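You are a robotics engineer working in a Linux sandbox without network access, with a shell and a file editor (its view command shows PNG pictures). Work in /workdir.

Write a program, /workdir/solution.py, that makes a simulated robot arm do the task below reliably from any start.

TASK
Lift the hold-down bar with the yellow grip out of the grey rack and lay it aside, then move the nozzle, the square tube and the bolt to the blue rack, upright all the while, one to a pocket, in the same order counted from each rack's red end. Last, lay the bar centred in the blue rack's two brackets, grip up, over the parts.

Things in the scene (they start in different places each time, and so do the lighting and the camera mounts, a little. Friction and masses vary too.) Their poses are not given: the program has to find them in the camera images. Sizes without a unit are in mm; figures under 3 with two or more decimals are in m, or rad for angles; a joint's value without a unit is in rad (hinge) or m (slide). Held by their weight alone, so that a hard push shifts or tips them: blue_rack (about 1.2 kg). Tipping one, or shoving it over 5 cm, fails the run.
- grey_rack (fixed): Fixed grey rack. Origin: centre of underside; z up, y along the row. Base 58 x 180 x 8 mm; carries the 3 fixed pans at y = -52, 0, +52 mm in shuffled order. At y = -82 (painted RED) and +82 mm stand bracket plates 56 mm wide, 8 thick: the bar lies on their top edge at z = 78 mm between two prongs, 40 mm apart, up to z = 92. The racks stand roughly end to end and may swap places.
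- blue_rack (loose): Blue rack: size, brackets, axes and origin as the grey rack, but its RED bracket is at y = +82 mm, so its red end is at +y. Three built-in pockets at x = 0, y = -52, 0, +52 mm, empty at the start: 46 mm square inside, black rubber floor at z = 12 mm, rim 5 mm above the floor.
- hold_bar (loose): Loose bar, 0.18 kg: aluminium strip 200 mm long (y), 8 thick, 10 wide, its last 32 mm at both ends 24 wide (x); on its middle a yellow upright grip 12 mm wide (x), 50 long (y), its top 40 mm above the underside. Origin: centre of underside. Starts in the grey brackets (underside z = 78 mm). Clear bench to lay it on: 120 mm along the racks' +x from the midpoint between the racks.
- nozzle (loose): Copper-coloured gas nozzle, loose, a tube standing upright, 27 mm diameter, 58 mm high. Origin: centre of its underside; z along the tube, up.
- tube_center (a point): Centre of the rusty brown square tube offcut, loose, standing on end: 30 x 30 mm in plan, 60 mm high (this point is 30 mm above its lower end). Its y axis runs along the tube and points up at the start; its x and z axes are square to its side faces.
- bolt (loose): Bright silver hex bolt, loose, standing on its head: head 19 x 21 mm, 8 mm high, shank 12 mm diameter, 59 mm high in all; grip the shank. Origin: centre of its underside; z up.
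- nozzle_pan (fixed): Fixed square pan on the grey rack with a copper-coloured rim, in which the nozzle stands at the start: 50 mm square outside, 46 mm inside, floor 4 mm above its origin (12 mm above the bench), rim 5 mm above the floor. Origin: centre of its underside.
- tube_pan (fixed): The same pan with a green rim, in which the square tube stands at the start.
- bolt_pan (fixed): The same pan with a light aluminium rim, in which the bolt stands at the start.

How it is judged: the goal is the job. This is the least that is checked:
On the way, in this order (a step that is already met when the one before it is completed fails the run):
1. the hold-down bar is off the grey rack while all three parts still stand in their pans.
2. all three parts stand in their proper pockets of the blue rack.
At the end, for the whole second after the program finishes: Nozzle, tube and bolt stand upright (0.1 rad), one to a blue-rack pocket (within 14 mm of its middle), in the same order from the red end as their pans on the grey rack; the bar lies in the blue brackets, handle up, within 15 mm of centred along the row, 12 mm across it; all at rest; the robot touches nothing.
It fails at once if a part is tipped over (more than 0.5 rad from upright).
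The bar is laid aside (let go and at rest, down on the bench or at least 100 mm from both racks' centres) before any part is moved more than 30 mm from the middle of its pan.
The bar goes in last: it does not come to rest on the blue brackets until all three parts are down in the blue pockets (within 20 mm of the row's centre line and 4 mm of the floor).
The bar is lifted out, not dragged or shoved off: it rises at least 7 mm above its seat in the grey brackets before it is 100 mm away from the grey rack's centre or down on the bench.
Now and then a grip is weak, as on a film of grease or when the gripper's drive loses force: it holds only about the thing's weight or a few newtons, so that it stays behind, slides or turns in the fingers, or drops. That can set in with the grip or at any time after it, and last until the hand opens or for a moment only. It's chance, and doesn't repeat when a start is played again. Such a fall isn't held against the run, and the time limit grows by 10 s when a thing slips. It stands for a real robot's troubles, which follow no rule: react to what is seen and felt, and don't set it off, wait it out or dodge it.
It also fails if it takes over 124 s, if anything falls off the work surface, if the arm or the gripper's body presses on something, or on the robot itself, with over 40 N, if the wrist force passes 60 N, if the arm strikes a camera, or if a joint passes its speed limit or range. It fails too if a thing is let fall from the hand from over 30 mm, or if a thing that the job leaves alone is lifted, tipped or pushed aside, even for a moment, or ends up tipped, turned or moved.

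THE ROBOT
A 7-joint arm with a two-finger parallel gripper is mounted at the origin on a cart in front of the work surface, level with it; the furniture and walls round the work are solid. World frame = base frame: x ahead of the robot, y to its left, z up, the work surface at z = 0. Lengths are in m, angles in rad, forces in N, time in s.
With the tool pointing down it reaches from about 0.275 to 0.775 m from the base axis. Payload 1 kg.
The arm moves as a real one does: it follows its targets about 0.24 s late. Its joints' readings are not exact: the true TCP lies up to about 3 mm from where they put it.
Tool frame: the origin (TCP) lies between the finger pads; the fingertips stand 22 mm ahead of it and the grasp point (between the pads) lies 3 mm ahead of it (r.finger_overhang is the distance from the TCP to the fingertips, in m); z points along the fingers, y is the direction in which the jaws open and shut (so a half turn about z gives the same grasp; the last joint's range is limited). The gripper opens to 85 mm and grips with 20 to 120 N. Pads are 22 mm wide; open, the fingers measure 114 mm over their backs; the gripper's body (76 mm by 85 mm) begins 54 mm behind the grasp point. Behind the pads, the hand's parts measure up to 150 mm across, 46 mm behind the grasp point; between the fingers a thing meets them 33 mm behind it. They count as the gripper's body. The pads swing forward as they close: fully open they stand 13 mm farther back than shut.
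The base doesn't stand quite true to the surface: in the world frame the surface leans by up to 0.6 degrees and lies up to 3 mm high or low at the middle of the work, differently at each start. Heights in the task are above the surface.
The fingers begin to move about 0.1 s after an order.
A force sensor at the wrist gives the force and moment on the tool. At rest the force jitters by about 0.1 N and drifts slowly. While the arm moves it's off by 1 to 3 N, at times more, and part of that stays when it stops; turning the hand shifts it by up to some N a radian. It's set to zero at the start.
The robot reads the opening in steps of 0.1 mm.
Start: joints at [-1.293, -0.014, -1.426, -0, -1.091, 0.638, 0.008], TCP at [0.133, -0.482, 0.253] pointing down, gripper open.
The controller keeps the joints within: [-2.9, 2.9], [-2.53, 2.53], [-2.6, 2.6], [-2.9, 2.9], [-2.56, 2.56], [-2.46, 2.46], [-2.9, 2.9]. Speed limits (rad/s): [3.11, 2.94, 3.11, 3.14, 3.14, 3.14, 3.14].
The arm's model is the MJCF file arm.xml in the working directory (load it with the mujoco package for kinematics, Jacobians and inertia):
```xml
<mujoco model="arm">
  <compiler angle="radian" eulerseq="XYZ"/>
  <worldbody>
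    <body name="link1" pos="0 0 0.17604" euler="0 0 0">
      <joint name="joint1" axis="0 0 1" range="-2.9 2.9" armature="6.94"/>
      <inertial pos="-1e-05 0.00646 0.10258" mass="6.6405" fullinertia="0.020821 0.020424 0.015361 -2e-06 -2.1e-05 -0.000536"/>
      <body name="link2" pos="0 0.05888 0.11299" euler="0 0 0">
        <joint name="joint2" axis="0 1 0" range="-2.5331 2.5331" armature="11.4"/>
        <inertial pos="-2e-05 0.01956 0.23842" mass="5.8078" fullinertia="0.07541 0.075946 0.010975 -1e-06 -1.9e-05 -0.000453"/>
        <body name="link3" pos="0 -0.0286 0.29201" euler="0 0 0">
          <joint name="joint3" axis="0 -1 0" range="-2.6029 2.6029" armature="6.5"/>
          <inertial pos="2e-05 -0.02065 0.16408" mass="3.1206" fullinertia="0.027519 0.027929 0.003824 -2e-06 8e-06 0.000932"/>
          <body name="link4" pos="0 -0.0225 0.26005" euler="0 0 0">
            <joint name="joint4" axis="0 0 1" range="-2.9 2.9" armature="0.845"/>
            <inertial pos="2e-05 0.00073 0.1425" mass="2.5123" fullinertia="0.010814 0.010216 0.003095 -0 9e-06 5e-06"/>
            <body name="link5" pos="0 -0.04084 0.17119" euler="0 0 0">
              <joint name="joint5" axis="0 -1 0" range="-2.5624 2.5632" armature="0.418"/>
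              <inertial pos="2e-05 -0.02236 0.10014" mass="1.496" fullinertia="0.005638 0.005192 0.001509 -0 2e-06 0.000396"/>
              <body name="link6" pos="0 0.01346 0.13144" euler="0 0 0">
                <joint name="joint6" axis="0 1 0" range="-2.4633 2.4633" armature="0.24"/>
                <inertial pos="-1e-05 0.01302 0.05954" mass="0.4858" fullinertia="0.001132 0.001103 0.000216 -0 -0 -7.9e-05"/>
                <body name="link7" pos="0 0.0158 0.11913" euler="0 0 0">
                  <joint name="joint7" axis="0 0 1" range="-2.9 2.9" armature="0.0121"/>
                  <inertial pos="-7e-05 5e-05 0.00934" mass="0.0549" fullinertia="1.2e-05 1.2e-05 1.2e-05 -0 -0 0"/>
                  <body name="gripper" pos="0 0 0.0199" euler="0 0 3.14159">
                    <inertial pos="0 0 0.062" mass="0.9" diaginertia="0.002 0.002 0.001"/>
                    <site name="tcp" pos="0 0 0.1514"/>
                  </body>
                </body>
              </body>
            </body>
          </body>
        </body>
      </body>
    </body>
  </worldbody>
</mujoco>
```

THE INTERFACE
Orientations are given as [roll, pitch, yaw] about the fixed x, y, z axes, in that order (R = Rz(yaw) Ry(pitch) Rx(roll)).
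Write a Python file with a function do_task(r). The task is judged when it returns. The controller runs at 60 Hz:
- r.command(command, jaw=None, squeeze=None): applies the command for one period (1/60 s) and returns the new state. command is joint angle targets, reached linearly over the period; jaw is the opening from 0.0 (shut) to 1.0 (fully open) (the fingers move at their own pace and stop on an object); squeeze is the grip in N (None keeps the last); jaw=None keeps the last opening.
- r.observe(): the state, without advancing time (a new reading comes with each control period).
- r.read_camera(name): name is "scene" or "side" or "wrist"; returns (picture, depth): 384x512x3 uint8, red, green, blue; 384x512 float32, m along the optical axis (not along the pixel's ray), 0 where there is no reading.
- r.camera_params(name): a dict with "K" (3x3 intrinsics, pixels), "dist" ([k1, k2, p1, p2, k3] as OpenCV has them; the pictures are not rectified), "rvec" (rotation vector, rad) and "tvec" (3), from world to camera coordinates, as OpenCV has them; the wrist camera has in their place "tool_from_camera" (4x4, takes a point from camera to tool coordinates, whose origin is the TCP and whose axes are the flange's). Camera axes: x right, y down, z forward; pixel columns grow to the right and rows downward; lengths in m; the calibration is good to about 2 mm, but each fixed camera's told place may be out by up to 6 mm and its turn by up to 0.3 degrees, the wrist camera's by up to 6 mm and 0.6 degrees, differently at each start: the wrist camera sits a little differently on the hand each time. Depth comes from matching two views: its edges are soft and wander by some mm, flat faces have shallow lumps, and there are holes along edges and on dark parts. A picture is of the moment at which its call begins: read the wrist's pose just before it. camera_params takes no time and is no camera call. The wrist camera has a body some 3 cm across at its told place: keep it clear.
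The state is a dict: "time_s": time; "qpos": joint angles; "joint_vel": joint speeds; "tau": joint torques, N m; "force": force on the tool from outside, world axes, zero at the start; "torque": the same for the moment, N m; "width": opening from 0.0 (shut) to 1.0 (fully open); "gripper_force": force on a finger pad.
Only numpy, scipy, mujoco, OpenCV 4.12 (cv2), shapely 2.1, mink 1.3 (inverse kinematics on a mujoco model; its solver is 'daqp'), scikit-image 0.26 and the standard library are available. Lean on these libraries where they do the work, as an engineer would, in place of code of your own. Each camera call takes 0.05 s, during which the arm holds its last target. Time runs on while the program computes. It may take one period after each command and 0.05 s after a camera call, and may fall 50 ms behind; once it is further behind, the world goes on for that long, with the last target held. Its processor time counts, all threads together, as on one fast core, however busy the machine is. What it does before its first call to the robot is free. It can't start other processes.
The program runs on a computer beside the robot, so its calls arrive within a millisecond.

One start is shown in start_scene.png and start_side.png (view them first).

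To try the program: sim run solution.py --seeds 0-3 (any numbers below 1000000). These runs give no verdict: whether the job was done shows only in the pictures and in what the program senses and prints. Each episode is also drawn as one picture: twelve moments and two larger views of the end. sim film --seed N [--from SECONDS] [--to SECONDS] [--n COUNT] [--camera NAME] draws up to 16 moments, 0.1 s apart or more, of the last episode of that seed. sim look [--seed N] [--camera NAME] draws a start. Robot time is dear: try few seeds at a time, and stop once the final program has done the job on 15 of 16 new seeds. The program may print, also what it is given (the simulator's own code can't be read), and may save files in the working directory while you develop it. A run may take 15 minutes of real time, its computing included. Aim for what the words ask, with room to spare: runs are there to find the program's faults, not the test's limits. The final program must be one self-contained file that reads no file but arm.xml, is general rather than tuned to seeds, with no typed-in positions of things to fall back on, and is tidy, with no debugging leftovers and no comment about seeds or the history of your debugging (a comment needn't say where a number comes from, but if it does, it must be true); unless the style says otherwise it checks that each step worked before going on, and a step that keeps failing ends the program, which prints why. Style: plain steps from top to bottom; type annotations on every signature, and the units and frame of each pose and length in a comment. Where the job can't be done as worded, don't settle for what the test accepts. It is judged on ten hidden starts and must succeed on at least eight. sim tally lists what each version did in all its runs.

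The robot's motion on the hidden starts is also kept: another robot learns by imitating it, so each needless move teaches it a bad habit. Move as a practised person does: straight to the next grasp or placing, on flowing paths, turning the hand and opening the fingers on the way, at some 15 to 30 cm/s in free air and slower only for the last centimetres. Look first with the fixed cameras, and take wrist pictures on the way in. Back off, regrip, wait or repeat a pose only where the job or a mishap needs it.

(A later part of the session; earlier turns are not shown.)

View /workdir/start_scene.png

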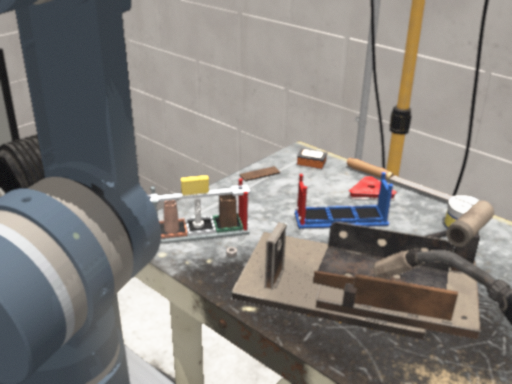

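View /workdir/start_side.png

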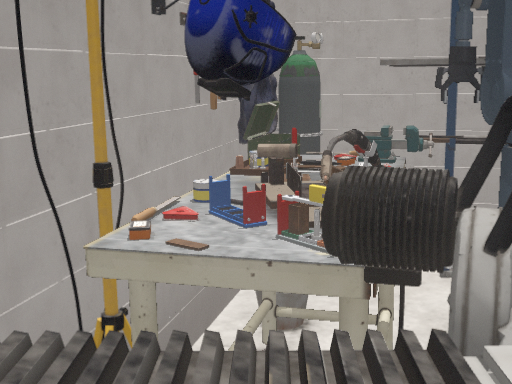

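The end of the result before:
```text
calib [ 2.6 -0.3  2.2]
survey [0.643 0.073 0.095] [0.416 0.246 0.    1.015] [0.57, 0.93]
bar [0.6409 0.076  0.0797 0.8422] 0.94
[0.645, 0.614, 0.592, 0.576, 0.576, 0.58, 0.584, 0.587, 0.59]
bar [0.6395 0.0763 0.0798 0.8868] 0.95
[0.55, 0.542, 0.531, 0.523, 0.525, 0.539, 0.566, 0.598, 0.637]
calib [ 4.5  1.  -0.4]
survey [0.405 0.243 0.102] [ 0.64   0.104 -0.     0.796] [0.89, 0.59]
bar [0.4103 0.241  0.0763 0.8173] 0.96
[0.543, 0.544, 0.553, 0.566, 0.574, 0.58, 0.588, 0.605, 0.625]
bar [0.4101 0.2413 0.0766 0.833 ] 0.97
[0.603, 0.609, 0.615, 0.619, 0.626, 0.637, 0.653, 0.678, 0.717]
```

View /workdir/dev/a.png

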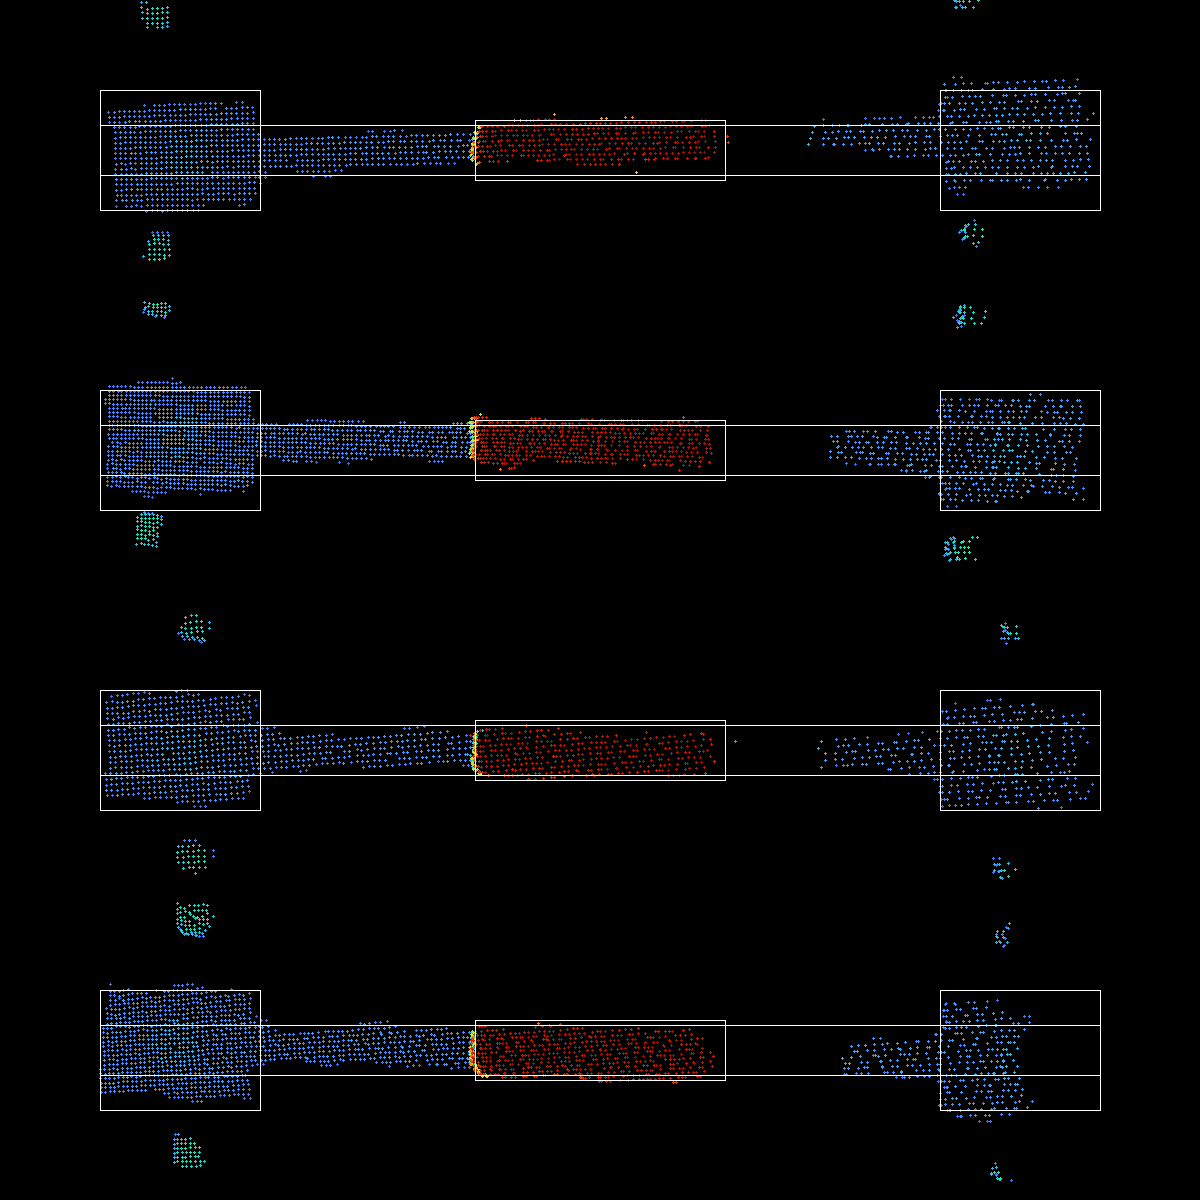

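```bash
cd /workdir; python - <<'E'
s=open('solution.py').read()
a=s.index("    for slack in (0.003, 0.001):");b=s.index('    print("bar"')
s=s[:a]+'''    for half_width in (0.020, 0.017, 0.015):
        p = local(pose, view.within(pose, half_width, 0.105, 0.005, 0.045).points)
        slope, x = np.polyfit(p[:, 1], p[:, 0], 1)
        y = np.mean(np.percentile(p[p[:, 2] > BAR.height - 0.004, 1], [2, 98]))
        pose = offset(pose, x=x, y=y, yaw=-slope)
    share = np.mean(np.abs(BAR.shape(p)) < 0.003)
'''+s[b:]
open('solution.py','w').write(s)
E
python dev/t3.py | grep  ^bar; sim run dev/rec.py --seeds 0
```

```text
bar [0.6283 0.0814 0.0812 0.8347] 0.75
bar [0.6382 0.0763 0.0805 0.8647] 1.0
bar [0.6407 0.0745 0.0803 0.8698] 1.0
bar [0.64   0.074  0.0803 0.8743] 1.0
bar [0.4036 0.2456 0.0755 0.821 ] 0.87
bar [0.4117 0.2406 0.0758 0.8105] 0.99
bar [0.4272 0.2253 0.0738 0.8383] 0.7
bar [0.4122 0.24   0.0768 0.8065] 1.0
bar [0.4123 0.2402 0.0771 0.81  ] 1.0
seed 0: ran (34.1 s)
  peaks (forces smoothed over 0.04 s; joint_speed as a share of its limit): {'wrist_N': 26.75, 'joint_speed': 0.28}
  printed:
    calib [ 2.5 -0.3  2.1]
    survey [0.641 0.075 0.094] [0.416 0.245 0.003 1.018] [0.57, 0.94]
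    bar [0.6395 0.0732 0.0806 0.8857] 0.99
    grey [0.6422 0.0685 0.0015 0.8606] 0.93 [130, 0]
    grip bar 11.3 41.521865129470825
    put bar True [0.7 0.2 2.7 0. ]
    part tube [ -2.6  -2.1  -2.7 -15.6] [0.7, 1.0, 0.12]
    grip tube 29.4 39.91864085197449
    blue [0.4136 0.2478 0.0025 1.0587] 0.98 1205 [-0.089  0.028]
    put tube True [ 0.5  0.3  0.9 -0. ]
    part bolt [ 1.6  2.8 -1.2  0. ] [0.87, 0.99]
    grip bolt 10.8 39.661667346954346
    blue [0.4136 0.2481 0.0025 1.0527] 0.99 1490 [-0.09   0.002]
    put bolt True [0.5 0.2 0.9 0.1]
    part nozzle [ 4.4 -1.7  0.2  0. ] [0.96]
    grip nozzle 24.3 40.53649912715173
    blue [0.4138 0.2477 0.0023 1.0779] 0.99 732 [-0.09   0.061]
    put nozzle True [ 0.6  0.3  3.  -0. ]
    bar [0.6009 0.2556 0.0036 0.9301] 0.99
    grip bar 11.3 41.04832649230957
    blue [0.4136 0.2475 0.0021 1.0522] 0.99 1696 [-0.089  0.054]
    put bar False [ 0.1 -0.  -2.7  0. ]
    saved 0
seed 0 drawn, picture: /workdir/pics/film_4_0.png
1 run
```

View /workdir/pics/film_4_0.png

```bash
cd /workdir; cat > dev/shots.py <<'E'
import sys;sys.path.insert(0,'dev')
from u import *
d=pickle.load(open(f'dev/r{sys.argv[1]}.pkl','rb'))
t0,t1=(float(sys.argv[2]),float(sys.argv[3])) if len(sys.argv)>2 else (0,999)
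ims=[]
for i,(n,st,im,dp) in enumerate(d['shots']):
    if t0<=st['time_s']<=t1 and (n=='wrist' or t0>0):
        a=cv2.resize(im[...,::-1],(384,288));cv2.putText(a,f"{i} t={st['time_s']:.1f} w={st['width']*85:.1f}",(3,15),0,.5,(0,255,255));ims.append(a)
while len(ims)%5: ims.append(ims[0]*0)
cv2.imwrite('dev/a.png',np.vstack([np.hstack(ims[i:i+5]) for i in range(0,len(ims),5)]))
E
python dev/shots.py 0
cat > dev/trace.py <<'E'
import sys,pickle,numpy as np,mujoco
d=pickle.load(open(f'dev/r{sys.argv[1]}.pkl','rb'));t0,t1=map(float,sys.argv[2:4]);k=int(sys.argv[4]) if len(sys.argv)>4 else 2
m=mujoco.MjModel.from_xml_path('arm.xml');D=mujoco.MjData(m)
def fk(q): D.qpos[:]=q;mujoco.mj_kinematics(m,D);return D.site_xpos[0]*1e3
np.set_printoptions(precision=1,suppress=True,floatmode='fixed',linewidth=200)
for q,j,s in d['log'][::k]:
    if t0<=s['time_s']<=t1: print(f"{s['time_s']:.2f} cz{fk(q)[2]:.1f}",fk(s['qpos']),s['force'],s['torque']*100,f"w{s['width']*85:.1f} g{s['gripper_force']:.0f} j{j*85:.0f}")
E
mv dev/trace.py dev/tr.py; python dev/tr.py 0 4 10 3
```

View /workdir/dev/a.png

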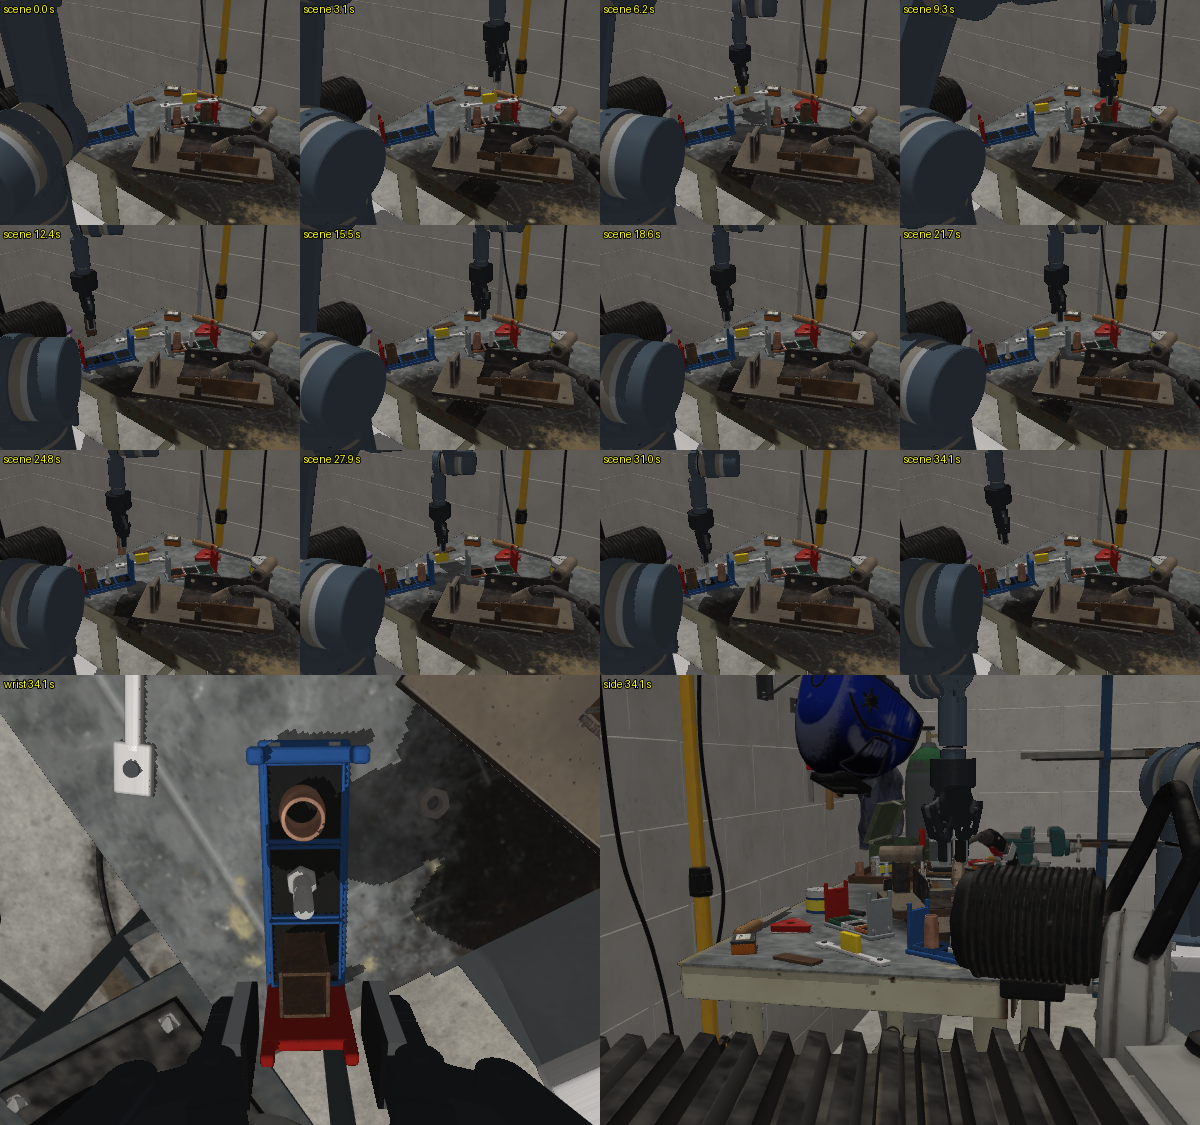

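```text
4.02 cz111.6 [638.2  73.0 119.1] [-1.2  0.4 -0.5] [0.1 3.6 1.1] w42.0 g0 j42
4.07 cz111.6 [638.6  73.1 116.5] [-0.9  0.0  0.2] [-0.1  3.2  0.4] w42.0 g0 j0
4.12 cz111.6 [639.1  73.1 115.2] [-0.6 -0.4 -0.2] [1.1 2.9 1.0] w42.0 g0 j0
4.17 cz111.6 [639.6  73.2 114.5] [-1.0 -0.2 -0.2] [0.9 3.6 0.9] w38.4 g0 j0
4.22 cz111.6 [639.9  73.3 114.1] [-0.5  0.0  0.2] [ 0.3  2.0 -0.7] w31.3 g0 j0
4.27 cz111.6 [640.1  73.3 113.8] [-0.7 -0.1  0.0] [-0.4  0.6 -0.3] w23.8 g0 j0
4.32 cz111.6 [640.1  73.3 113.5] [-0.7  0.2 -0.1] [0.9 3.3 1.7] w16.3 g0 j0
4.37 cz111.6 [640.2  73.3 113.4] [ 0.2 -0.4  1.6] [-0.2 -6.2 28.7] w11.3 g40 j0
4.42 cz111.6 [640.3  73.3 113.4] [-1.8  0.0  7.7] [ 4.4 20.6  5.9] w11.3 g41 j0
4.47 cz112.0 [640.3  73.3 113.4] [-2.1 -0.1  8.7] [ 4.4 23.0  5.9] w11.3 g41 j0
4.52 cz113.4 [640.3  73.3 113.4] [-2.1 -0.1  9.0] [ 4.3 22.4  5.5] w11.3 g41 j0
4.57 cz116.4 [640.3  73.3 113.4] [-1.9 -0.2  9.2] [ 5.0 24.9  7.1] w11.3 g41 j0
4.62 cz121.0 [640.3  73.3 113.4] [-2.1 -0.3  9.0] [ 6.1 24.0  7.2] w11.3 g41 j0
4.72 cz126.6 [640.3  73.3 113.4] [-1.4 -2.0  9.0] [-33.4  15.1   6.0] w11.3 g41 j0
4.77 cz132.6 [640.1  73.5 113.4] [ 0.5 -1.0  3.8] [ -5.0 -23.9  -0.1] w11.3 g40 j0
4.82 cz138.0 [639.1  73.9 113.6] [-0.3 -0.3 -2.2] [-3.8 -4.8  1.7] w11.3 g40 j0
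4.87 cz142.1 [637.3  74.7 114.9] [-0.9 -0.8 -2.7] [-5.4  4.6  1.2] w11.3 g40 j0
4.92 cz144.6 [636.0  76.8 118.4] [-0.8 -0.7 -2.6] [-7.5  5.4  2.1] w11.3 g40 j0
4.97 cz145.6 [635.7  80.6 123.8] [-1.3 -2.9 -2.2] [-44.3  26.3 -22.8] w11.3 g40 j0
5.02 cz145.8 [634.4  86.0 129.7] [-2.2  0.2 -2.1] [16.4 19.9 -5.0] w11.3 g39 j0
5.07 cz145.8 [634.9  94.0 135.3] [-0.4 -1.3 -2.4] [-6.3  0.2  0.7] w11.3 g40 j0
5.12 cz145.8 [634.4 104.0 139.7] [-0.8 -0.7 -1.5] [-5.9 -4.3  0.6] w11.3 g40 j0
5.17 cz145.8 [632.3 115.3 142.5] [-1.1 -1.9 -2.1] [-4.3  1.6 -0.4] w11.3 g40 j0
5.22 cz145.8 [629.7 127.6 144.0] [ 0.0 -1.2 -1.3] [-4.3  2.0  0.7] w11.3 g40 j0
5.27 cz145.8 [626.7 140.5 144.5] [-0.1 -1.2 -1.7] [-2.0  3.0  0.6] w11.3 g40 j0
5.32 cz145.8 [623.6 153.8 145.0] [-0.6 -0.5 -2.7] [-2.3  0.2 -0.2] w11.3 g40 j0
5.37 cz145.8 [620.4 167.5 146.0] [-0.8 -0.2 -1.9] [-0.6  3.2  0.9] w11.3 g40 j0
5.42 cz145.8 [617.2 181.1 147.6] [-1.2  0.4 -2.9] [-0.7  4.5  0.5] w11.3 g40 j0
5.47 cz145.8 [614.1 194.5 149.2] [-1.3  0.1 -1.6] [3.7 2.8 0.5] w11.3 g40 j0
5.57 cz145.8 [608.4 218.7 150.7] [-1.5  0.2 -1.2] [6.2 4.1 0.5] w11.3 g40 j0
5.62 cz145.8 [606.3 228.2 150.8] [-1.4  1.2 -1.3] [9.0 5.6 0.5] w11.3 g40 j0
5.67 cz145.8 [604.6 235.5 150.3] [-0.5  0.7 -1.1] [8.2 4.0 1.7] w11.3 g40 j0
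5.72 cz145.1 [603.3 241.0 149.5] [-0.8  0.2 -1.6] [5.9 5.5 0.6] w11.3 g40 j0
5.77 cz142.9 [602.3 244.9 148.5] [-0.7  0.2 -2.0] [4.4 3.9 1.3] w11.3 g40 j0
5.82 cz138.7 [601.6 247.6 147.5] [-0.8  0.2 -1.7] [4.6 4.7 0.3] w11.3 g40 j0
5.87 cz131.9 [601.2 249.4 146.4] [-0.7 -0.0 -1.4] [3.1 1.4 0.7] w11.3 g40 j0
5.92 cz122.8 [600.9 250.6 145.0] [-0.7 -0.1 -1.5] [0.0 3.8 1.5] w11.3 g40 j0
5.97 cz111.6 [601.0 251.4 143.4] [-1.2 -0.5 -0.9] [-1.8  9.9  1.2] w11.3 g40 j0
6.02 cz99.1 [602.5 252.6 140.7] [-0.9  0.3 -0.4] [0.7 3.6 0.3] w11.3 g40 j0
6.07 cz86.1 [603.7 253.5 135.3] [-0.4  0.6  0.1] [ 1.5 -2.4  1.5] w11.3 g40 j0
6.12 cz73.5 [603.8 253.9 127.0] [-0.7  0.2 -0.6] [1.9 0.9 0.1] w11.3 g40 j0
6.17 cz62.2 [603.0 253.8 116.1] [-1.3 -0.3 -0.5] [-0.4  1.3  1.2] w11.3 g40 j0
6.22 cz52.9 [601.9 253.6 103.8] [-1.2 -1.1 -1.2] [ 0.8  2.6 -0.8] w11.3 g40 j0
6.27 cz46.0 [600.9 253.3  91.0] [-1.7 -0.6 -1.9] [0.5 2.7 0.6] w11.3 g40 j0
6.32 cz41.4 [599.9 253.1  78.8] [-1.6 -0.7 -1.9] [-0.4  3.6  0.2] w11.3 g40 j0
6.37 cz38.8 [599.3 253.0  67.9] [-1.3 -0.4 -2.7] [0.1 2.5 0.1] w11.3 g40 j0
6.42 cz37.6 [598.9 252.9  58.8] [-1.6  0.2 -3.2] [-0.0  3.2  1.7] w11.3 g40 j0
6.47 cz36.9 [598.9 253.0  51.8] [-1.5 -0.3 -2.6] [-1.0  3.1  0.7] w11.3 g40 j0
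6.52 cz36.1 [599.0 253.0  46.7] [-1.5 -0.5 -2.8] [0.3 3.7 0.4] w11.3 g40 j0
6.57 cz35.3 [599.3 253.2  43.4] [-1.3 -0.5 -2.6] [0.7 3.2 0.3] w11.3 g40 j0
6.62 cz34.4 [599.8 253.5  41.3] [-1.0  0.2 -2.1] [0.9 2.8 0.3] w11.3 g40 j0
6.67 cz33.5 [600.3 253.7  39.9] [-0.6 -0.2 -2.0] [0.2 1.6 0.7] w11.3 g40 j0
6.72 cz32.7 [600.6 253.9  38.8] [-0.9 -0.2 -1.7] [ 0.4  1.9 -0.2] w11.3 g40 j0
6.77 cz32.0 [600.9 254.0  37.8] [-0.9 -0.2 -1.9] [0.5 2.3 1.9] w11.3 g40 j0
6.82 cz31.5 [600.9 254.0  36.7] [-0.8 -0.0 -2.0] [-0.2  2.8  1.1] w11.3 g40 j0
6.87 cz36.4 [601.0 254.1  36.4] [-6.7 -2.3 22.5] [-36.4  96.9   1.4] w11.3 g43 j36
6.92 cz36.4 [601.0 254.1  36.4] [-6.2 -2.3 24.2] [-37.9  92.4  -0.0] w11.3 g44 j36
6.97 cz36.4 [601.0 254.1  35.9] [-1.8 -0.3 -1.6] [-0.4  7.5  0.9] w14.9 g0 j36
7.02 cz36.4 [601.0 254.1  35.6] [-1.4 -0.2 -0.7] [-1.3  6.3  2.0] w22.0 g0 j36
7.07 cz36.4 [601.0 254.1  35.5] [-1.2 -0.2 -0.2] [-1.6  3.8  0.7] w29.5 g0 j36
7.12 cz36.4 [601.0 254.1  35.4] [-1.0 -0.1 -0.1] [-0.9  5.0  1.0] w35.5 g0 j36
7.17 cz36.7 [601.0 254.1  35.4] [-0.9  0.0  0.1] [ 1.1  4.4 -0.4] w36.0 g0 j36
7.22 cz38.3 [601.0 254.1  35.4] [-1.1 -0.1  0.0] [0.6 2.9 2.3] w36.0 g0 j36
7.27 cz41.7 [601.0 254.1  35.4] [-1.2  0.0 -0.0] [-0.1  4.0  1.8] w36.0 g0 j36
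7.32 cz47.5 [601.0 254.1  35.4] [-0.7  0.1 -0.0] [0.4 1.2 0.2] w36.0 g0 j36
7.37 cz55.8 [600.5 253.8  35.4] [-0.8  0.2 -0.1] [ 0.9  1.6 -0.3] w36.0 g0 j36
7.42 cz66.4 [599.6 253.5  35.6] [-1.0  0.1 -0.4] [0.5 1.9 0.7] w36.0 g0 j36
7.47 cz78.7 [598.2 252.9  37.1] [-1.1 -0.0 -1.2] [0.3 2.1 0.0] w36.0 g0 j36
7.52 cz92.0 [597.5 252.6  41.7] [-1.0 -0.2 -1.5] [-0.6  4.0  1.0] w36.0 g0 j36
7.57 cz105.4 [597.6 252.6  49.6] [-0.9  0.0 -1.6] [-1.6  2.6  0.1] w36.0 g0 j36
7.62 cz118.0 [598.5 253.0  60.3] [-1.1 -0.1 -1.1] [-0.7  1.3  0.6] w36.0 g0 j36
7.67 cz128.9 [599.7 253.5  73.0] [-1.5  0.1 -1.3] [1.4 1.4 1.9] w36.0 g0 j36
7.77 cz137.6 [601.9 254.3  99.9] [-1.4  0.7  0.3] [3.7 2.6 0.5] w36.0 g0 j60
7.82 cz143.8 [603.0 253.8 112.0] [-0.8  0.9  0.7] [ 2.5  3.6 -1.2] w36.0 g0 j60
7.87 cz147.6 [604.3 252.0 121.7] [-0.8  0.7  1.2] [4.9 4.1 0.0] w37.4 g0 j60
7.92 cz149.5 [605.4 248.5 129.2] [-1.3  1.9  1.1] [4.0 4.1 0.7] w44.3 g0 j60
7.97 cz150.0 [606.8 243.0 134.8] [-1.3  0.8  0.6] [5.3 4.5 0.4] w51.6 g0 j60
8.02 cz150.0 [609.0 235.5 139.2] [-1.5  0.3  0.4] [5.0 4.9 0.6] w58.7 g0 j60
8.07 cz150.0 [612.2 226.2 142.5] [-1.6  1.3  0.3] [3.3 6.4 0.6] w60.0 g0 j60
8.12 cz150.0 [616.0 215.4 144.8] [-1.5  0.7  0.6] [ 2.9  3.6 -0.2] w60.0 g0 j60
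8.17 cz150.0 [620.2 203.6 146.6] [-1.8  0.3  0.1] [1.6 4.0 0.7] w60.0 g0 j60
8.22 cz150.0 [624.6 191.2 148.4] [-1.5  0.6  0.1] [3.3 3.4 1.4] w60.0 g0 j60
8.27 cz150.0 [629.1 178.3 150.6] [-0.7  0.3 -0.3] [1.6 4.7 0.9] w60.0 g0 j60
8.32 cz150.0 [633.7 165.2 152.7] [-1.0 -0.1  0.3] [-0.3  1.9  0.6] w60.0 g0 j60
8.37 cz150.0 [638.1 151.9 154.1] [-1.5 -0.8 -0.0] [-1.3  4.7  1.1] w60.0 g0 j60
8.42 cz150.0 [643.0 138.5 154.8] [-1.1 -0.0  0.5] [0.1 4.4 0.7] w60.0 g0 j60
8.47 cz150.0 [648.0 125.1 155.0] [-1.5 -0.1  0.1] [0.7 3.9 1.5] w60.0 g0 j60
8.52 cz150.0 [652.9 111.6 155.0] [-1.4  0.5 -0.1] [-1.2  3.4  0.2] w60.0 g0 j60
8.57 cz150.0 [657.7  98.4 154.9] [-0.2 -0.4 -0.7] [-2.2  2.4  1.3] w60.0 g0 j60
8.67 cz150.0 [666.5  73.9 154.8] [-0.6 -1.2 -0.7] [-3.8  1.6  1.1] w60.0 g0 j60
8.72 cz150.0 [670.2  63.8 154.8] [-0.4 -1.1  0.8] [-6.3  0.8  1.8] w60.0 g0 j60
8.77 cz149.6 [673.3  55.8 154.5] [ 0.2 -0.7 -0.1] [-5.4  1.6  0.1] w60.0 g0 j60
8.82 cz148.0 [675.6  49.8 153.9] [-0.8 -0.2 -0.6] [-2.9  1.8 -0.6] w60.0 g0 j60
8.87 cz144.3 [677.3  45.3 152.9] [-0.9 -0.3 -0.4] [-3.2  2.2  1.4] w60.0 g0 j60
8.92 cz138.4 [678.6  41.9 151.8] [-0.9 -0.4  0.4] [-1.6  2.7  0.3] w60.0 g0 j60
8.97 cz130.0 [679.2  39.5 150.1] [-1.1 -0.7  0.5] [-2.3  2.8  0.0] w60.0 g0 j60
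9.02 cz119.7 [679.4  37.7 148.5] [-1.3 -0.2  0.4] [-1.6  5.2  1.2] w60.0 g0 j60
9.07 cz108.1 [680.7  36.5 146.3] [-1.1 -0.4  1.0] [-0.9  3.4 -1.0] w60.0 g0 j60
9.12 cz96.1 [682.1  35.7 141.7] [-0.7 -0.4  1.4] [-0.9 -0.1  1.4] w60.0 g0 j60
9.17 cz84.8 [682.3  35.0 134.3] [-0.3 -0.2  1.0] [0.5 1.8 0.4] w60.0 g0 j60
9.22 cz75.1 [681.5  34.4 124.4] [-1.0 -0.8  0.2] [1.2 2.5 0.9] w60.0 g0 j60
9.27 cz67.4 [680.4  33.9 113.0] [-0.1 -0.1  0.3] [0.2 1.7 0.7] w60.0 g0 j60
9.32 cz62.2 [679.4  33.5 101.2] [-0.7 -0.1 -0.5] [0.7 2.5 0.6] w60.0 g0 j60
9.37 cz59.3 [678.4  33.2  90.2] [-0.8 -0.1 -0.5] [0.1 2.6 1.0] w60.0 g0 j60
9.42 cz58.2 [677.8  33.0  80.6] [-0.8 -0.2 -0.3] [-0.1  2.6  0.2] w60.0 g0 j60
9.47 cz58.0 [677.5  32.8  72.9] [-0.7 -0.5 -0.6] [-1.1  2.5 -1.8] w60.0 g0 j60
9.52 cz58.0 [677.4  32.7  67.4] [-1.1 -0.0 -0.9] [-0.3  2.6 -0.2] w60.0 g0 j60
9.57 cz58.0 [677.7  32.6  63.8] [-0.7 -0.1 -0.4] [-0.4  3.6 -0.3] w60.0 g0 j60
9.62 cz58.0 [678.2  32.6  61.8] [-0.5 -0.1 -0.2] [ 1.3  1.9 -0.0] w60.0 g0 j0
9.67 cz58.0 [678.7  32.6  60.9] [-1.0 -0.4  0.1] [-0.0  2.3 -0.6] w60.0 g0 j0
9.72 cz58.0 [679.2  32.6  60.5] [-0.9 -0.2 -0.3] [-0.8  2.4  0.5] w54.1 g0 j0
9.77 cz58.0 [679.5  32.5  60.3] [-1.0 -0.0  0.1] [-0.8  2.2 -0.4] w46.9 g0 j0
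9.82 cz58.0 [679.6  32.5  60.0] [-0.7 -0.0 -0.1] [0.1 3.6 0.8] w39.4 g0 j0
9.87 cz58.0 [679.5  32.5  59.7] [-2.0 -2.0  2.9] [-41.2  38.4   4.2] w31.9 g2 j0
9.92 cz58.0 [679.7  32.5  59.6] [-2.8  2.7  9.6] [70.4 34.9  1.6] w29.4 g40 j0
9.97 cz58.0 [679.7  32.5  59.7] [-3.0  2.2  7.5] [59.6 38.1  2.2] w29.4 g40 j0
```

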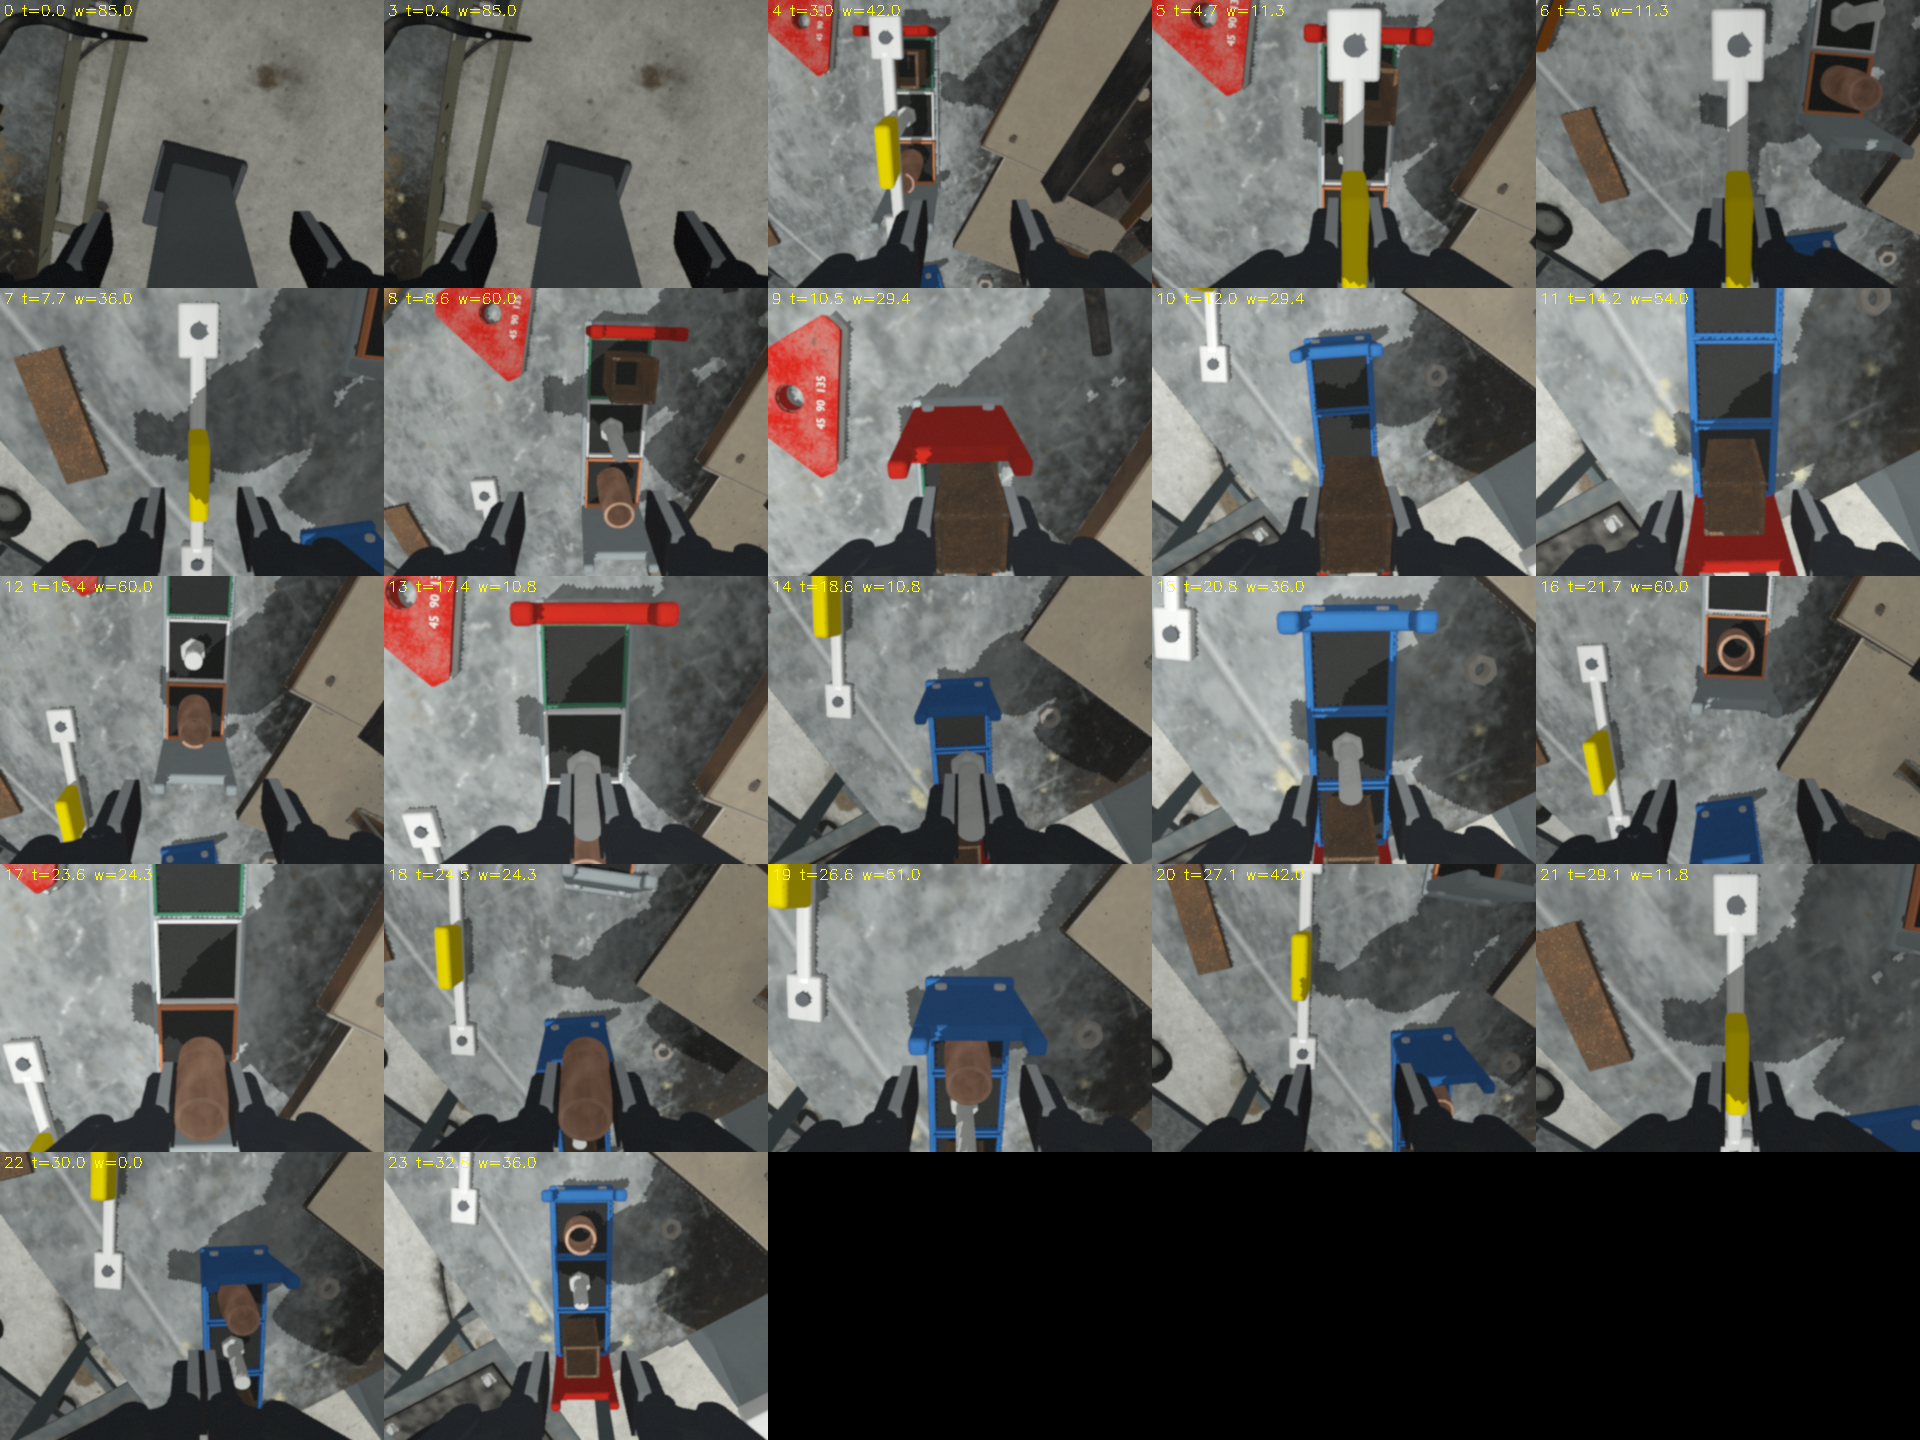

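```bash
cd /workdir; python dev/tr.py 0 28.3 29.8 2; echo; python dev/tr.py 0 9.9 11.2 3;echo;  python dev/tr.py 0 12.9 13.8 2; echo; python dev/tr.py 0 22.7 24.0 3
```

```text
28.30 cz34.6 [601.0 255.6  37.5] [-0.9  0.3  0.0] [0.4 2.6 0.5] w38.4 g0 j0
28.33 cz34.6 [601.3 255.7  37.2] [-0.7  0.2  0.0] [0.6 2.5 0.1] w33.7 g0 j0
28.37 cz34.6 [601.4 255.8  37.1] [-1.0 -0.0  0.2] [0.4 1.8 0.9] w28.8 g0 j0
28.40 cz34.6 [601.5 255.8  36.9] [-0.9 -0.0  0.2] [0.3 2.2 1.4] w23.8 g0 j0
28.43 cz34.6 [601.5 255.8  36.7] [-1.0  0.1  0.0] [-0.4  2.4 -0.5] w18.9 g0 j0
28.47 cz34.6 [601.5 255.8  36.4] [-3.9 -3.2  1.1] [-33.3  34.6   2.6] w13.8 g1 j0
28.50 cz34.6 [601.7 255.9  36.4] [0.8 0.9 1.2] [ 12.9 -16.0  -2.3] w11.3 g40 j0
28.53 cz34.6 [601.8 255.9  36.4] [-1.3 -1.1 13.4] [-11.4  11.2  -0.4] w11.3 g42 j0
28.57 cz34.6 [601.8 255.9  36.4] [-1.7 -0.9  7.7] [-8.2 19.4  1.0] w11.3 g41 j0
28.60 cz34.7 [601.8 255.9  36.4] [-1.6 -0.7  8.7] [-8.9 20.0  0.6] w11.3 g41 j0
28.63 cz35.0 [601.8 255.9  36.4] [-1.7 -0.8  8.5] [-8.2 19.9  0.4] w11.3 g41 j0
28.67 cz35.9 [601.8 255.9  36.4] [-1.6 -0.8  8.2] [-9.3 18.5 -0.5] w11.3 g41 j0
28.70 cz37.5 [601.8 255.9  36.3] [-1.1 -0.5  4.2] [0.6 3.2 2.1] w11.3 g41 j0
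28.73 cz40.0 [601.8 255.9  36.3] [-1.5 -0.2  2.6] [-2.2 14.5  2.5] w11.3 g40 j0
28.77 cz43.6 [601.8 255.9  36.3] [-0.7 -0.3  0.6] [ 3.3 -6.2  0.7] w11.7 g17 j0
28.80 cz48.4 [601.8 255.9  36.3] [-0.7 -0.2 -0.4] [-3.1  2.6 -0.5] w11.9 g6 j0
28.83 cz54.2 [601.8 255.9  36.3] [-0.7 -0.1 -0.4] [-2.2  4.0  1.5] w11.9 g5 j0
28.87 cz61.0 [601.8 255.9  36.3] [-0.8  0.0 -0.1] [-2.5  4.6  1.2] w11.9 g5 j0
28.90 cz68.7 [601.6 255.9  36.3] [ 0.3  0.3 -0.4] [  8.9 -12.8   0.7] w11.9 g4 j0
28.93 cz77.0 [600.5 255.3  36.8] [ 0.3  0.6 -1.1] [ 8.4 -9.4  0.3] w11.9 g4 j0
28.97 cz85.8 [598.7 254.6  38.1] [-0.2  0.6 -1.4] [ 6.1 -2.7 -0.0] w11.9 g4 j0
29.00 cz94.6 [597.0 253.9  41.0] [-0.5 -0.2 -1.4] [ 2.1  2.1 -0.6] w11.9 g4 j0
29.03 cz103.4 [596.2 253.5  45.7] [-1.4  0.1 -1.8] [2.2 4.8 0.7] w11.9 g3 j0
29.07 cz111.7 [596.3 253.6  52.1] [-1.1 -0.8 -1.1] [-7.3  9.7  0.0] w11.9 g3 j0
29.10 cz119.4 [596.9 253.8  59.8] [-0.8 -0.0 -0.8] [-7.6  8.5  1.0] w11.9 g2 j0
29.18 cz126.2 [599.9 255.1  82.8] [-0.7 -0.5 -0.1] [0.3 1.8 1.2] w2.1 g0 j0
29.22 cz132.0 [601.0 255.6  92.1] [-0.3 -0.9  0.4] [ 1.4  1.4 -0.4] w0.2 g0 j0
29.25 cz136.7 [602.0 256.0 100.5] [-1.1  0.1  0.9] [ 2.4 -0.3 -0.4] w0.0 g0 j0
29.28 cz140.3 [602.4 256.2 107.9] [-1.2 -0.3  0.6] [ 1.4 -0.9  1.3] w0.0 g0 j0
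29.32 cz142.8 [602.2 256.1 114.1] [-0.7 -0.0  1.4] [2.7 0.0 0.8] w0.0 g0 j0
29.35 cz144.4 [601.2 255.7 119.5] [-0.3  0.4  1.4] [ 1.4 -0.8  0.8] w0.0 g0 j0
29.38 cz145.3 [599.6 255.0 124.2] [-0.7 -0.4 -0.7] [-1.3  2.2 -0.1] w0.0 g0 j0
29.42 cz145.6 [597.9 254.5 129.1] [-0.4 -0.5  1.2] [-0.2  0.5 -0.1] w0.0 g0 j0
29.45 cz145.6 [595.7 254.2 133.8] [0.1 0.1 0.7] [ 0.4 -4.5  0.5] w0.0 g0 j0
29.48 cz145.6 [592.0 253.9 137.9] [0.5 0.5 0.5] [-0.3 -5.3  0.2] w0.0 g0 j0
29.52 cz145.6 [587.0 253.6 141.2] [-0.7  1.1  0.6] [ 1.2 -0.9  1.7] w0.0 g0 j0
29.55 cz145.6 [581.5 253.4 143.7] [-0.0  0.5  0.0] [-0.5 -2.1 -0.6] w0.0 g0 j0
29.58 cz145.6 [575.2 253.2 145.5] [-0.5  0.4  0.3] [ 0.2 -0.8  1.1] w0.0 g0 j0
29.62 cz145.6 [567.9 253.0 146.8] [-0.9  1.1 -0.4] [ 0.9 -2.7 -0.7] w0.0 g0 j0
29.65 cz145.6 [559.9 252.8 147.7] [-0.3  0.4 -0.6] [-0.9 -1.2  0.6] w0.0 g0 j0
29.68 cz145.6 [551.4 252.4 148.2] [-1.0  0.1 -0.6] [1.4 0.3 1.9] w0.0 g0 j0
29.72 cz145.6 [542.5 252.1 148.7] [-0.7  0.1 -0.5] [0.9 1.3 0.5] w0.0 g0 j0
29.75 cz145.6 [533.5 251.8 149.1] [-0.8  1.0  0.4] [0.1 1.9 0.1] w0.0 g0 j0
29.78 cz145.6 [524.2 251.5 149.4] [-0.9  1.0  0.6] [0.2 1.3 0.7] w0.0 g0 j0

9.92 cz58.0 [679.7  32.5  59.6] [-2.8  2.7  9.6] [70.4 34.9  1.6] w29.4 g40 j0
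9.97 cz58.0 [679.7  32.5  59.7] [-3.0  2.2  7.5] [59.6 38.1  2.2] w29.4 g40 j0
10.02 cz58.4 [679.7  32.5  59.7] [-3.1  2.1  8.1] [53.5 39.0  1.2] w29.4 g40 j0
10.07 cz60.0 [679.7  32.5  59.7] [-2.8  2.0  8.1] [55.9 38.0  2.4] w29.4 g40 j0
10.12 cz63.5 [679.7  32.5  59.7] [-2.6  2.0  8.0] [55.8 39.8  3.2] w29.4 g40 j0
10.17 cz69.4 [679.7  32.5  59.7] [-3.1  2.2  8.0] [56.3 39.3  3.1] w29.4 g40 j0
10.22 cz77.8 [679.7  32.5  59.7] [-2.9  2.1  8.0] [56.3 38.0  1.7] w29.4 g40 j0
10.27 cz88.3 [679.7  32.5  59.7] [-1.4  2.6  7.0] [62.1  7.5  2.0] w29.4 g40 j0
10.32 cz100.3 [679.1  32.4  60.0] [ 0.2 -0.8 -2.7] [-3.2 -7.3  0.2] w29.4 g40 j0
10.37 cz113.1 [676.4  32.3  62.2] [-1.1 -0.5 -3.8] [-1.5  3.8  0.0] w29.4 g40 j0
10.42 cz125.5 [674.5  32.2  68.1] [-1.7  0.1 -3.3] [-1.2 10.1 -0.3] w29.4 g40 j0
10.47 cz136.8 [674.9  32.2  78.0] [-0.6  0.4 -3.1] [0.9 4.7 1.2] w29.4 g40 j0
10.57 cz146.1 [678.3  32.4 104.7] [-0.7 -0.5 -1.3] [ 0.5  2.1 -0.1] w29.4 g40 j0
10.62 cz153.1 [679.9  32.5 117.7] [-0.1 -0.6 -0.7] [-0.2  0.8  1.2] w29.4 g40 j0
10.67 cz157.6 [680.5  32.5 128.4] [ 0.5 -0.4  0.1] [ 0.1 -3.5  1.6] w29.4 g40 j0
10.72 cz159.9 [679.4  32.5 136.7] [-0.0 -0.9 -0.1] [-4.7 -1.8  1.5] w29.4 g40 j0
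10.77 cz160.7 [677.0  33.5 143.4] [-1.2 -1.1 -1.9] [-6.4  3.2  0.9] w29.4 g40 j0
10.82 cz160.8 [674.1  36.2 150.0] [-0.0 -1.4 -1.5] [-5.5 -6.4  0.5] w29.4 g40 j0
10.87 cz160.8 [668.9  40.4 155.5] [-0.6 -1.1 -1.1] [-5.9 -0.3  0.2] w29.4 g40 j0
10.92 cz160.8 [662.2  45.9 159.2] [ 0.5 -1.0 -1.2] [-5.2 -1.4  0.6] w29.4 g40 j0
10.97 cz160.8 [654.3  52.4 161.4] [ 0.2 -0.3 -1.4] [-2.5 -4.5 -0.3] w29.4 g40 j0
11.02 cz160.8 [644.9  59.8 162.6] [ 0.0 -0.8 -1.2] [-3.4 -1.7  0.3] w29.4 g40 j0
11.07 cz160.8 [634.7  67.8 163.3] [ 0.0 -0.2 -2.0] [-2.4  0.6 -0.8] w29.4 g40 j0
11.12 cz160.8 [624.0  76.2 163.8] [-1.2 -0.9 -1.9] [-0.6  1.8 -0.4] w29.4 g40 j0
11.17 cz160.8 [613.1  84.9 164.2] [-1.7  0.3 -1.9] [-1.2  2.6 -0.3] w29.4 g40 j0

12.90 cz64.6 [367.7 272.3  88.3] [-1.2 -0.0 -2.6] [-0.9  4.7  0.1] w29.4 g40 j0
12.93 cz64.1 [367.4 272.1  82.8] [-1.1 -0.3 -2.6] [-1.1  5.6  2.6] w29.4 g40 j0
12.97 cz63.6 [367.2 272.0  78.3] [-0.8 -0.4 -1.9] [-1.3  3.6  1.7] w29.4 g40 j0
13.00 cz63.1 [367.1 272.0  74.7] [-1.0 -0.6 -2.4] [-1.0  4.5  1.7] w29.4 g40 j0
13.03 cz62.6 [367.2 272.1  71.9] [-1.0 -0.3 -2.0] [-1.3  3.7  0.5] w29.4 g40 j0
13.07 cz62.0 [367.4 272.3  69.9] [-0.7  0.1 -2.0] [0.4 3.8 0.7] w29.4 g40 j0
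13.10 cz61.4 [367.7 272.6  68.4] [-0.9  0.1 -2.3] [0.1 3.3 1.5] w29.4 g40 j0
13.13 cz60.8 [368.0 272.9  67.3] [-1.1 -0.1 -1.4] [0.9 3.4 0.3] w29.4 g40 j0
13.17 cz60.2 [368.3 273.2  66.4] [-1.1  0.1 -1.4] [-0.4  4.1  1.4] w29.4 g40 j0
13.20 cz59.7 [368.6 273.4  65.6] [-1.0 -0.0 -1.3] [1.1 2.8 1.0] w29.4 g40 j0
13.23 cz59.2 [368.8 273.5  64.9] [-0.9 -0.0 -1.7] [0.0 2.7 0.4] w29.4 g40 j0
13.27 cz58.8 [368.9 273.6  64.2] [-1.2  0.0 -1.7] [-1.6  3.6  0.2] w29.4 g40 j0
13.30 cz58.4 [368.9 273.6  63.5] [-0.9 -0.4 -2.0] [-0.3  2.1 -0.1] w29.4 g40 j0
13.33 cz58.1 [368.9 273.6  62.7] [-1.2 -0.1 -1.7] [-0.3  3.1  0.3] w29.4 g40 j0
13.37 cz57.9 [368.8 273.6  62.0] [-1.1  0.0 -1.6] [-0.2  3.0  1.6] w29.4 g40 j0
13.40 cz57.7 [368.7 273.5  61.4] [-3.1 -1.7 16.5] [-23.7  38.0  -0.0] w29.4 g42 j0
13.43 cz61.4 [368.8 273.6  61.3] [-4.9 -2.9 28.5] [-53.6  72.0  -0.7] w29.4 g43 j54
13.47 cz61.4 [368.8 273.6  61.3] [-4.9 -3.1 28.0] [-58.2  75.4   2.4] w29.4 g43 j54
13.50 cz61.4 [368.8 273.6  61.3] [-4.9 -3.3 28.1] [-59.4  77.6   0.0] w29.4 g43 j54
13.53 cz61.4 [368.7 273.5  60.9] [-1.5 -0.2 -1.2] [-2.0  6.0  0.7] w32.9 g0 j54
13.57 cz61.4 [368.9 273.7  60.8] [-1.4 -0.1 -0.5] [ 0.0  3.9 -1.0] w37.7 g0 j54
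13.60 cz61.4 [369.0 273.7  60.8] [-0.9  0.0  0.5] [ 1.1  1.3 -0.6] w42.6 g0 j54
13.63 cz61.4 [368.9 273.7  60.7] [-1.0 -0.1  0.3] [ 0.6  3.0 -0.9] w47.6 g0 j54
13.67 cz61.4 [368.9 273.7  60.6] [-1.1 -0.2 -0.1] [-0.1  3.8  1.2] w52.4 g0 j54
13.70 cz61.5 [368.9 273.7  60.6] [-0.9 -0.1  0.1] [-0.4  2.8  0.2] w53.8 g0 j54
13.73 cz62.1 [368.9 273.7  60.6] [-0.9 -0.0  0.3] [-0.6  2.9  0.8] w54.0 g0 j54
13.77 cz63.4 [368.9 273.7  60.6] [-1.1 -0.1  0.1] [0.2 4.8 0.9] w54.0 g0 j54
13.80 cz65.6 [368.9 273.7  60.6] [-1.2 -0.2  0.1] [-1.1  4.0  0.2] w54.0 g0 j54

22.72 cz60.8 [605.8 100.6  65.6] [-0.8 -0.1 -0.2] [0.5 3.5 0.4] w60.0 g0 j0
22.77 cz60.8 [606.4 100.7  64.2] [-0.9 -0.0  0.1] [0.7 2.9 0.6] w60.0 g0 j0
22.82 cz60.8 [607.0 100.8  63.6] [-0.4  0.5 -0.4] [2.6 1.2 0.6] w56.5 g0 j0
22.87 cz60.8 [607.5 100.8  63.2] [-0.3  0.5  0.1] [0.2 3.2 0.3] w49.3 g0 j0
22.92 cz60.8 [607.7 100.8  63.0] [-0.8  0.1  0.2] [1.3 2.7 1.7] w41.9 g0 j0
22.97 cz60.8 [607.7 100.8  62.7] [-1.0 -0.2 -0.1] [-0.4  2.7  0.5] w34.4 g0 j0
23.02 cz60.8 [607.6 100.7  62.4] [-1.1 -0.8  1.7] [-18.8  14.6   0.7] w27.0 g1 j0
23.07 cz60.8 [607.7 100.8  62.3] [-2.1 -0.5  7.8] [-2.9 22.7  0.6] w24.3 g41 j0
23.12 cz60.8 [607.8 100.8  62.3] [-1.7 -0.4  7.2] [-1.2 23.1 -0.3] w24.3 g41 j0
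23.17 cz61.2 [607.7 100.8  62.3] [-1.8 -0.4  7.2] [-0.6 22.5 -0.6] w24.3 g41 j0
23.22 cz62.8 [607.8 100.8  62.3] [-1.9 -0.2  7.1] [-1.4 20.9 -0.3] w24.3 g41 j0
23.27 cz66.4 [607.7 100.8  62.3] [-1.7 -0.4  7.0] [-1.1 22.3  0.2] w24.3 g41 j0
23.32 cz72.3 [607.7 100.8  62.3] [-1.8 -0.3  7.3] [-1.8 22.1 -0.2] w24.3 g41 j0
23.37 cz80.7 [607.8 100.8  62.3] [-1.7 -0.4  7.5] [-0.3 21.5  0.9] w24.3 g41 j0
23.42 cz91.2 [607.7 100.8  62.3] [-1.5 -0.1  7.0] [ 2.4 13.5  0.7] w24.3 g41 j0
23.47 cz103.1 [607.1 100.6  62.8] [ 0.1 -0.4 -1.7] [ 2.4 -6.1  0.1] w24.3 g40 j0
23.52 cz115.6 [604.3 100.2  65.5] [-1.3  0.6 -2.6] [-0.4  5.2  0.6] w24.3 g40 j0
23.57 cz127.8 [602.6  99.9  71.9] [-0.9 -0.1 -2.5] [-1.4  7.6  0.3] w24.3 g40 j0
23.62 cz138.6 [603.2 100.0  81.9] [-0.9  0.1 -2.0] [-1.4  5.1  1.0] w24.3 g40 j0
23.72 cz147.5 [606.8 100.6 107.8] [-1.3  0.3  0.4] [0.5 3.1 0.1] w24.3 g40 j0
23.77 cz154.0 [608.4 100.9 119.9] [-0.6  0.8  0.7] [ 1.2 -0.0 -0.0] w24.3 g40 j0
23.82 cz158.0 [608.6 100.9 129.7] [ 0.5 -0.1 -0.1] [ 0.1 -1.2  0.1] w24.3 g40 j0
23.87 cz160.0 [607.2 101.2 137.5] [-0.4 -0.4 -0.2] [-4.4 -1.6  1.0] w24.3 g40 j0
23.92 cz160.6 [604.4 102.8 143.8] [-0.4 -1.3 -1.9] [-5.9  2.1  1.1] w24.3 g40 j0
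23.97 cz160.6 [601.2 106.3 150.3] [ 0.2 -1.0 -0.7] [-7.7 -0.8  0.4] w24.3 g40 j0
```

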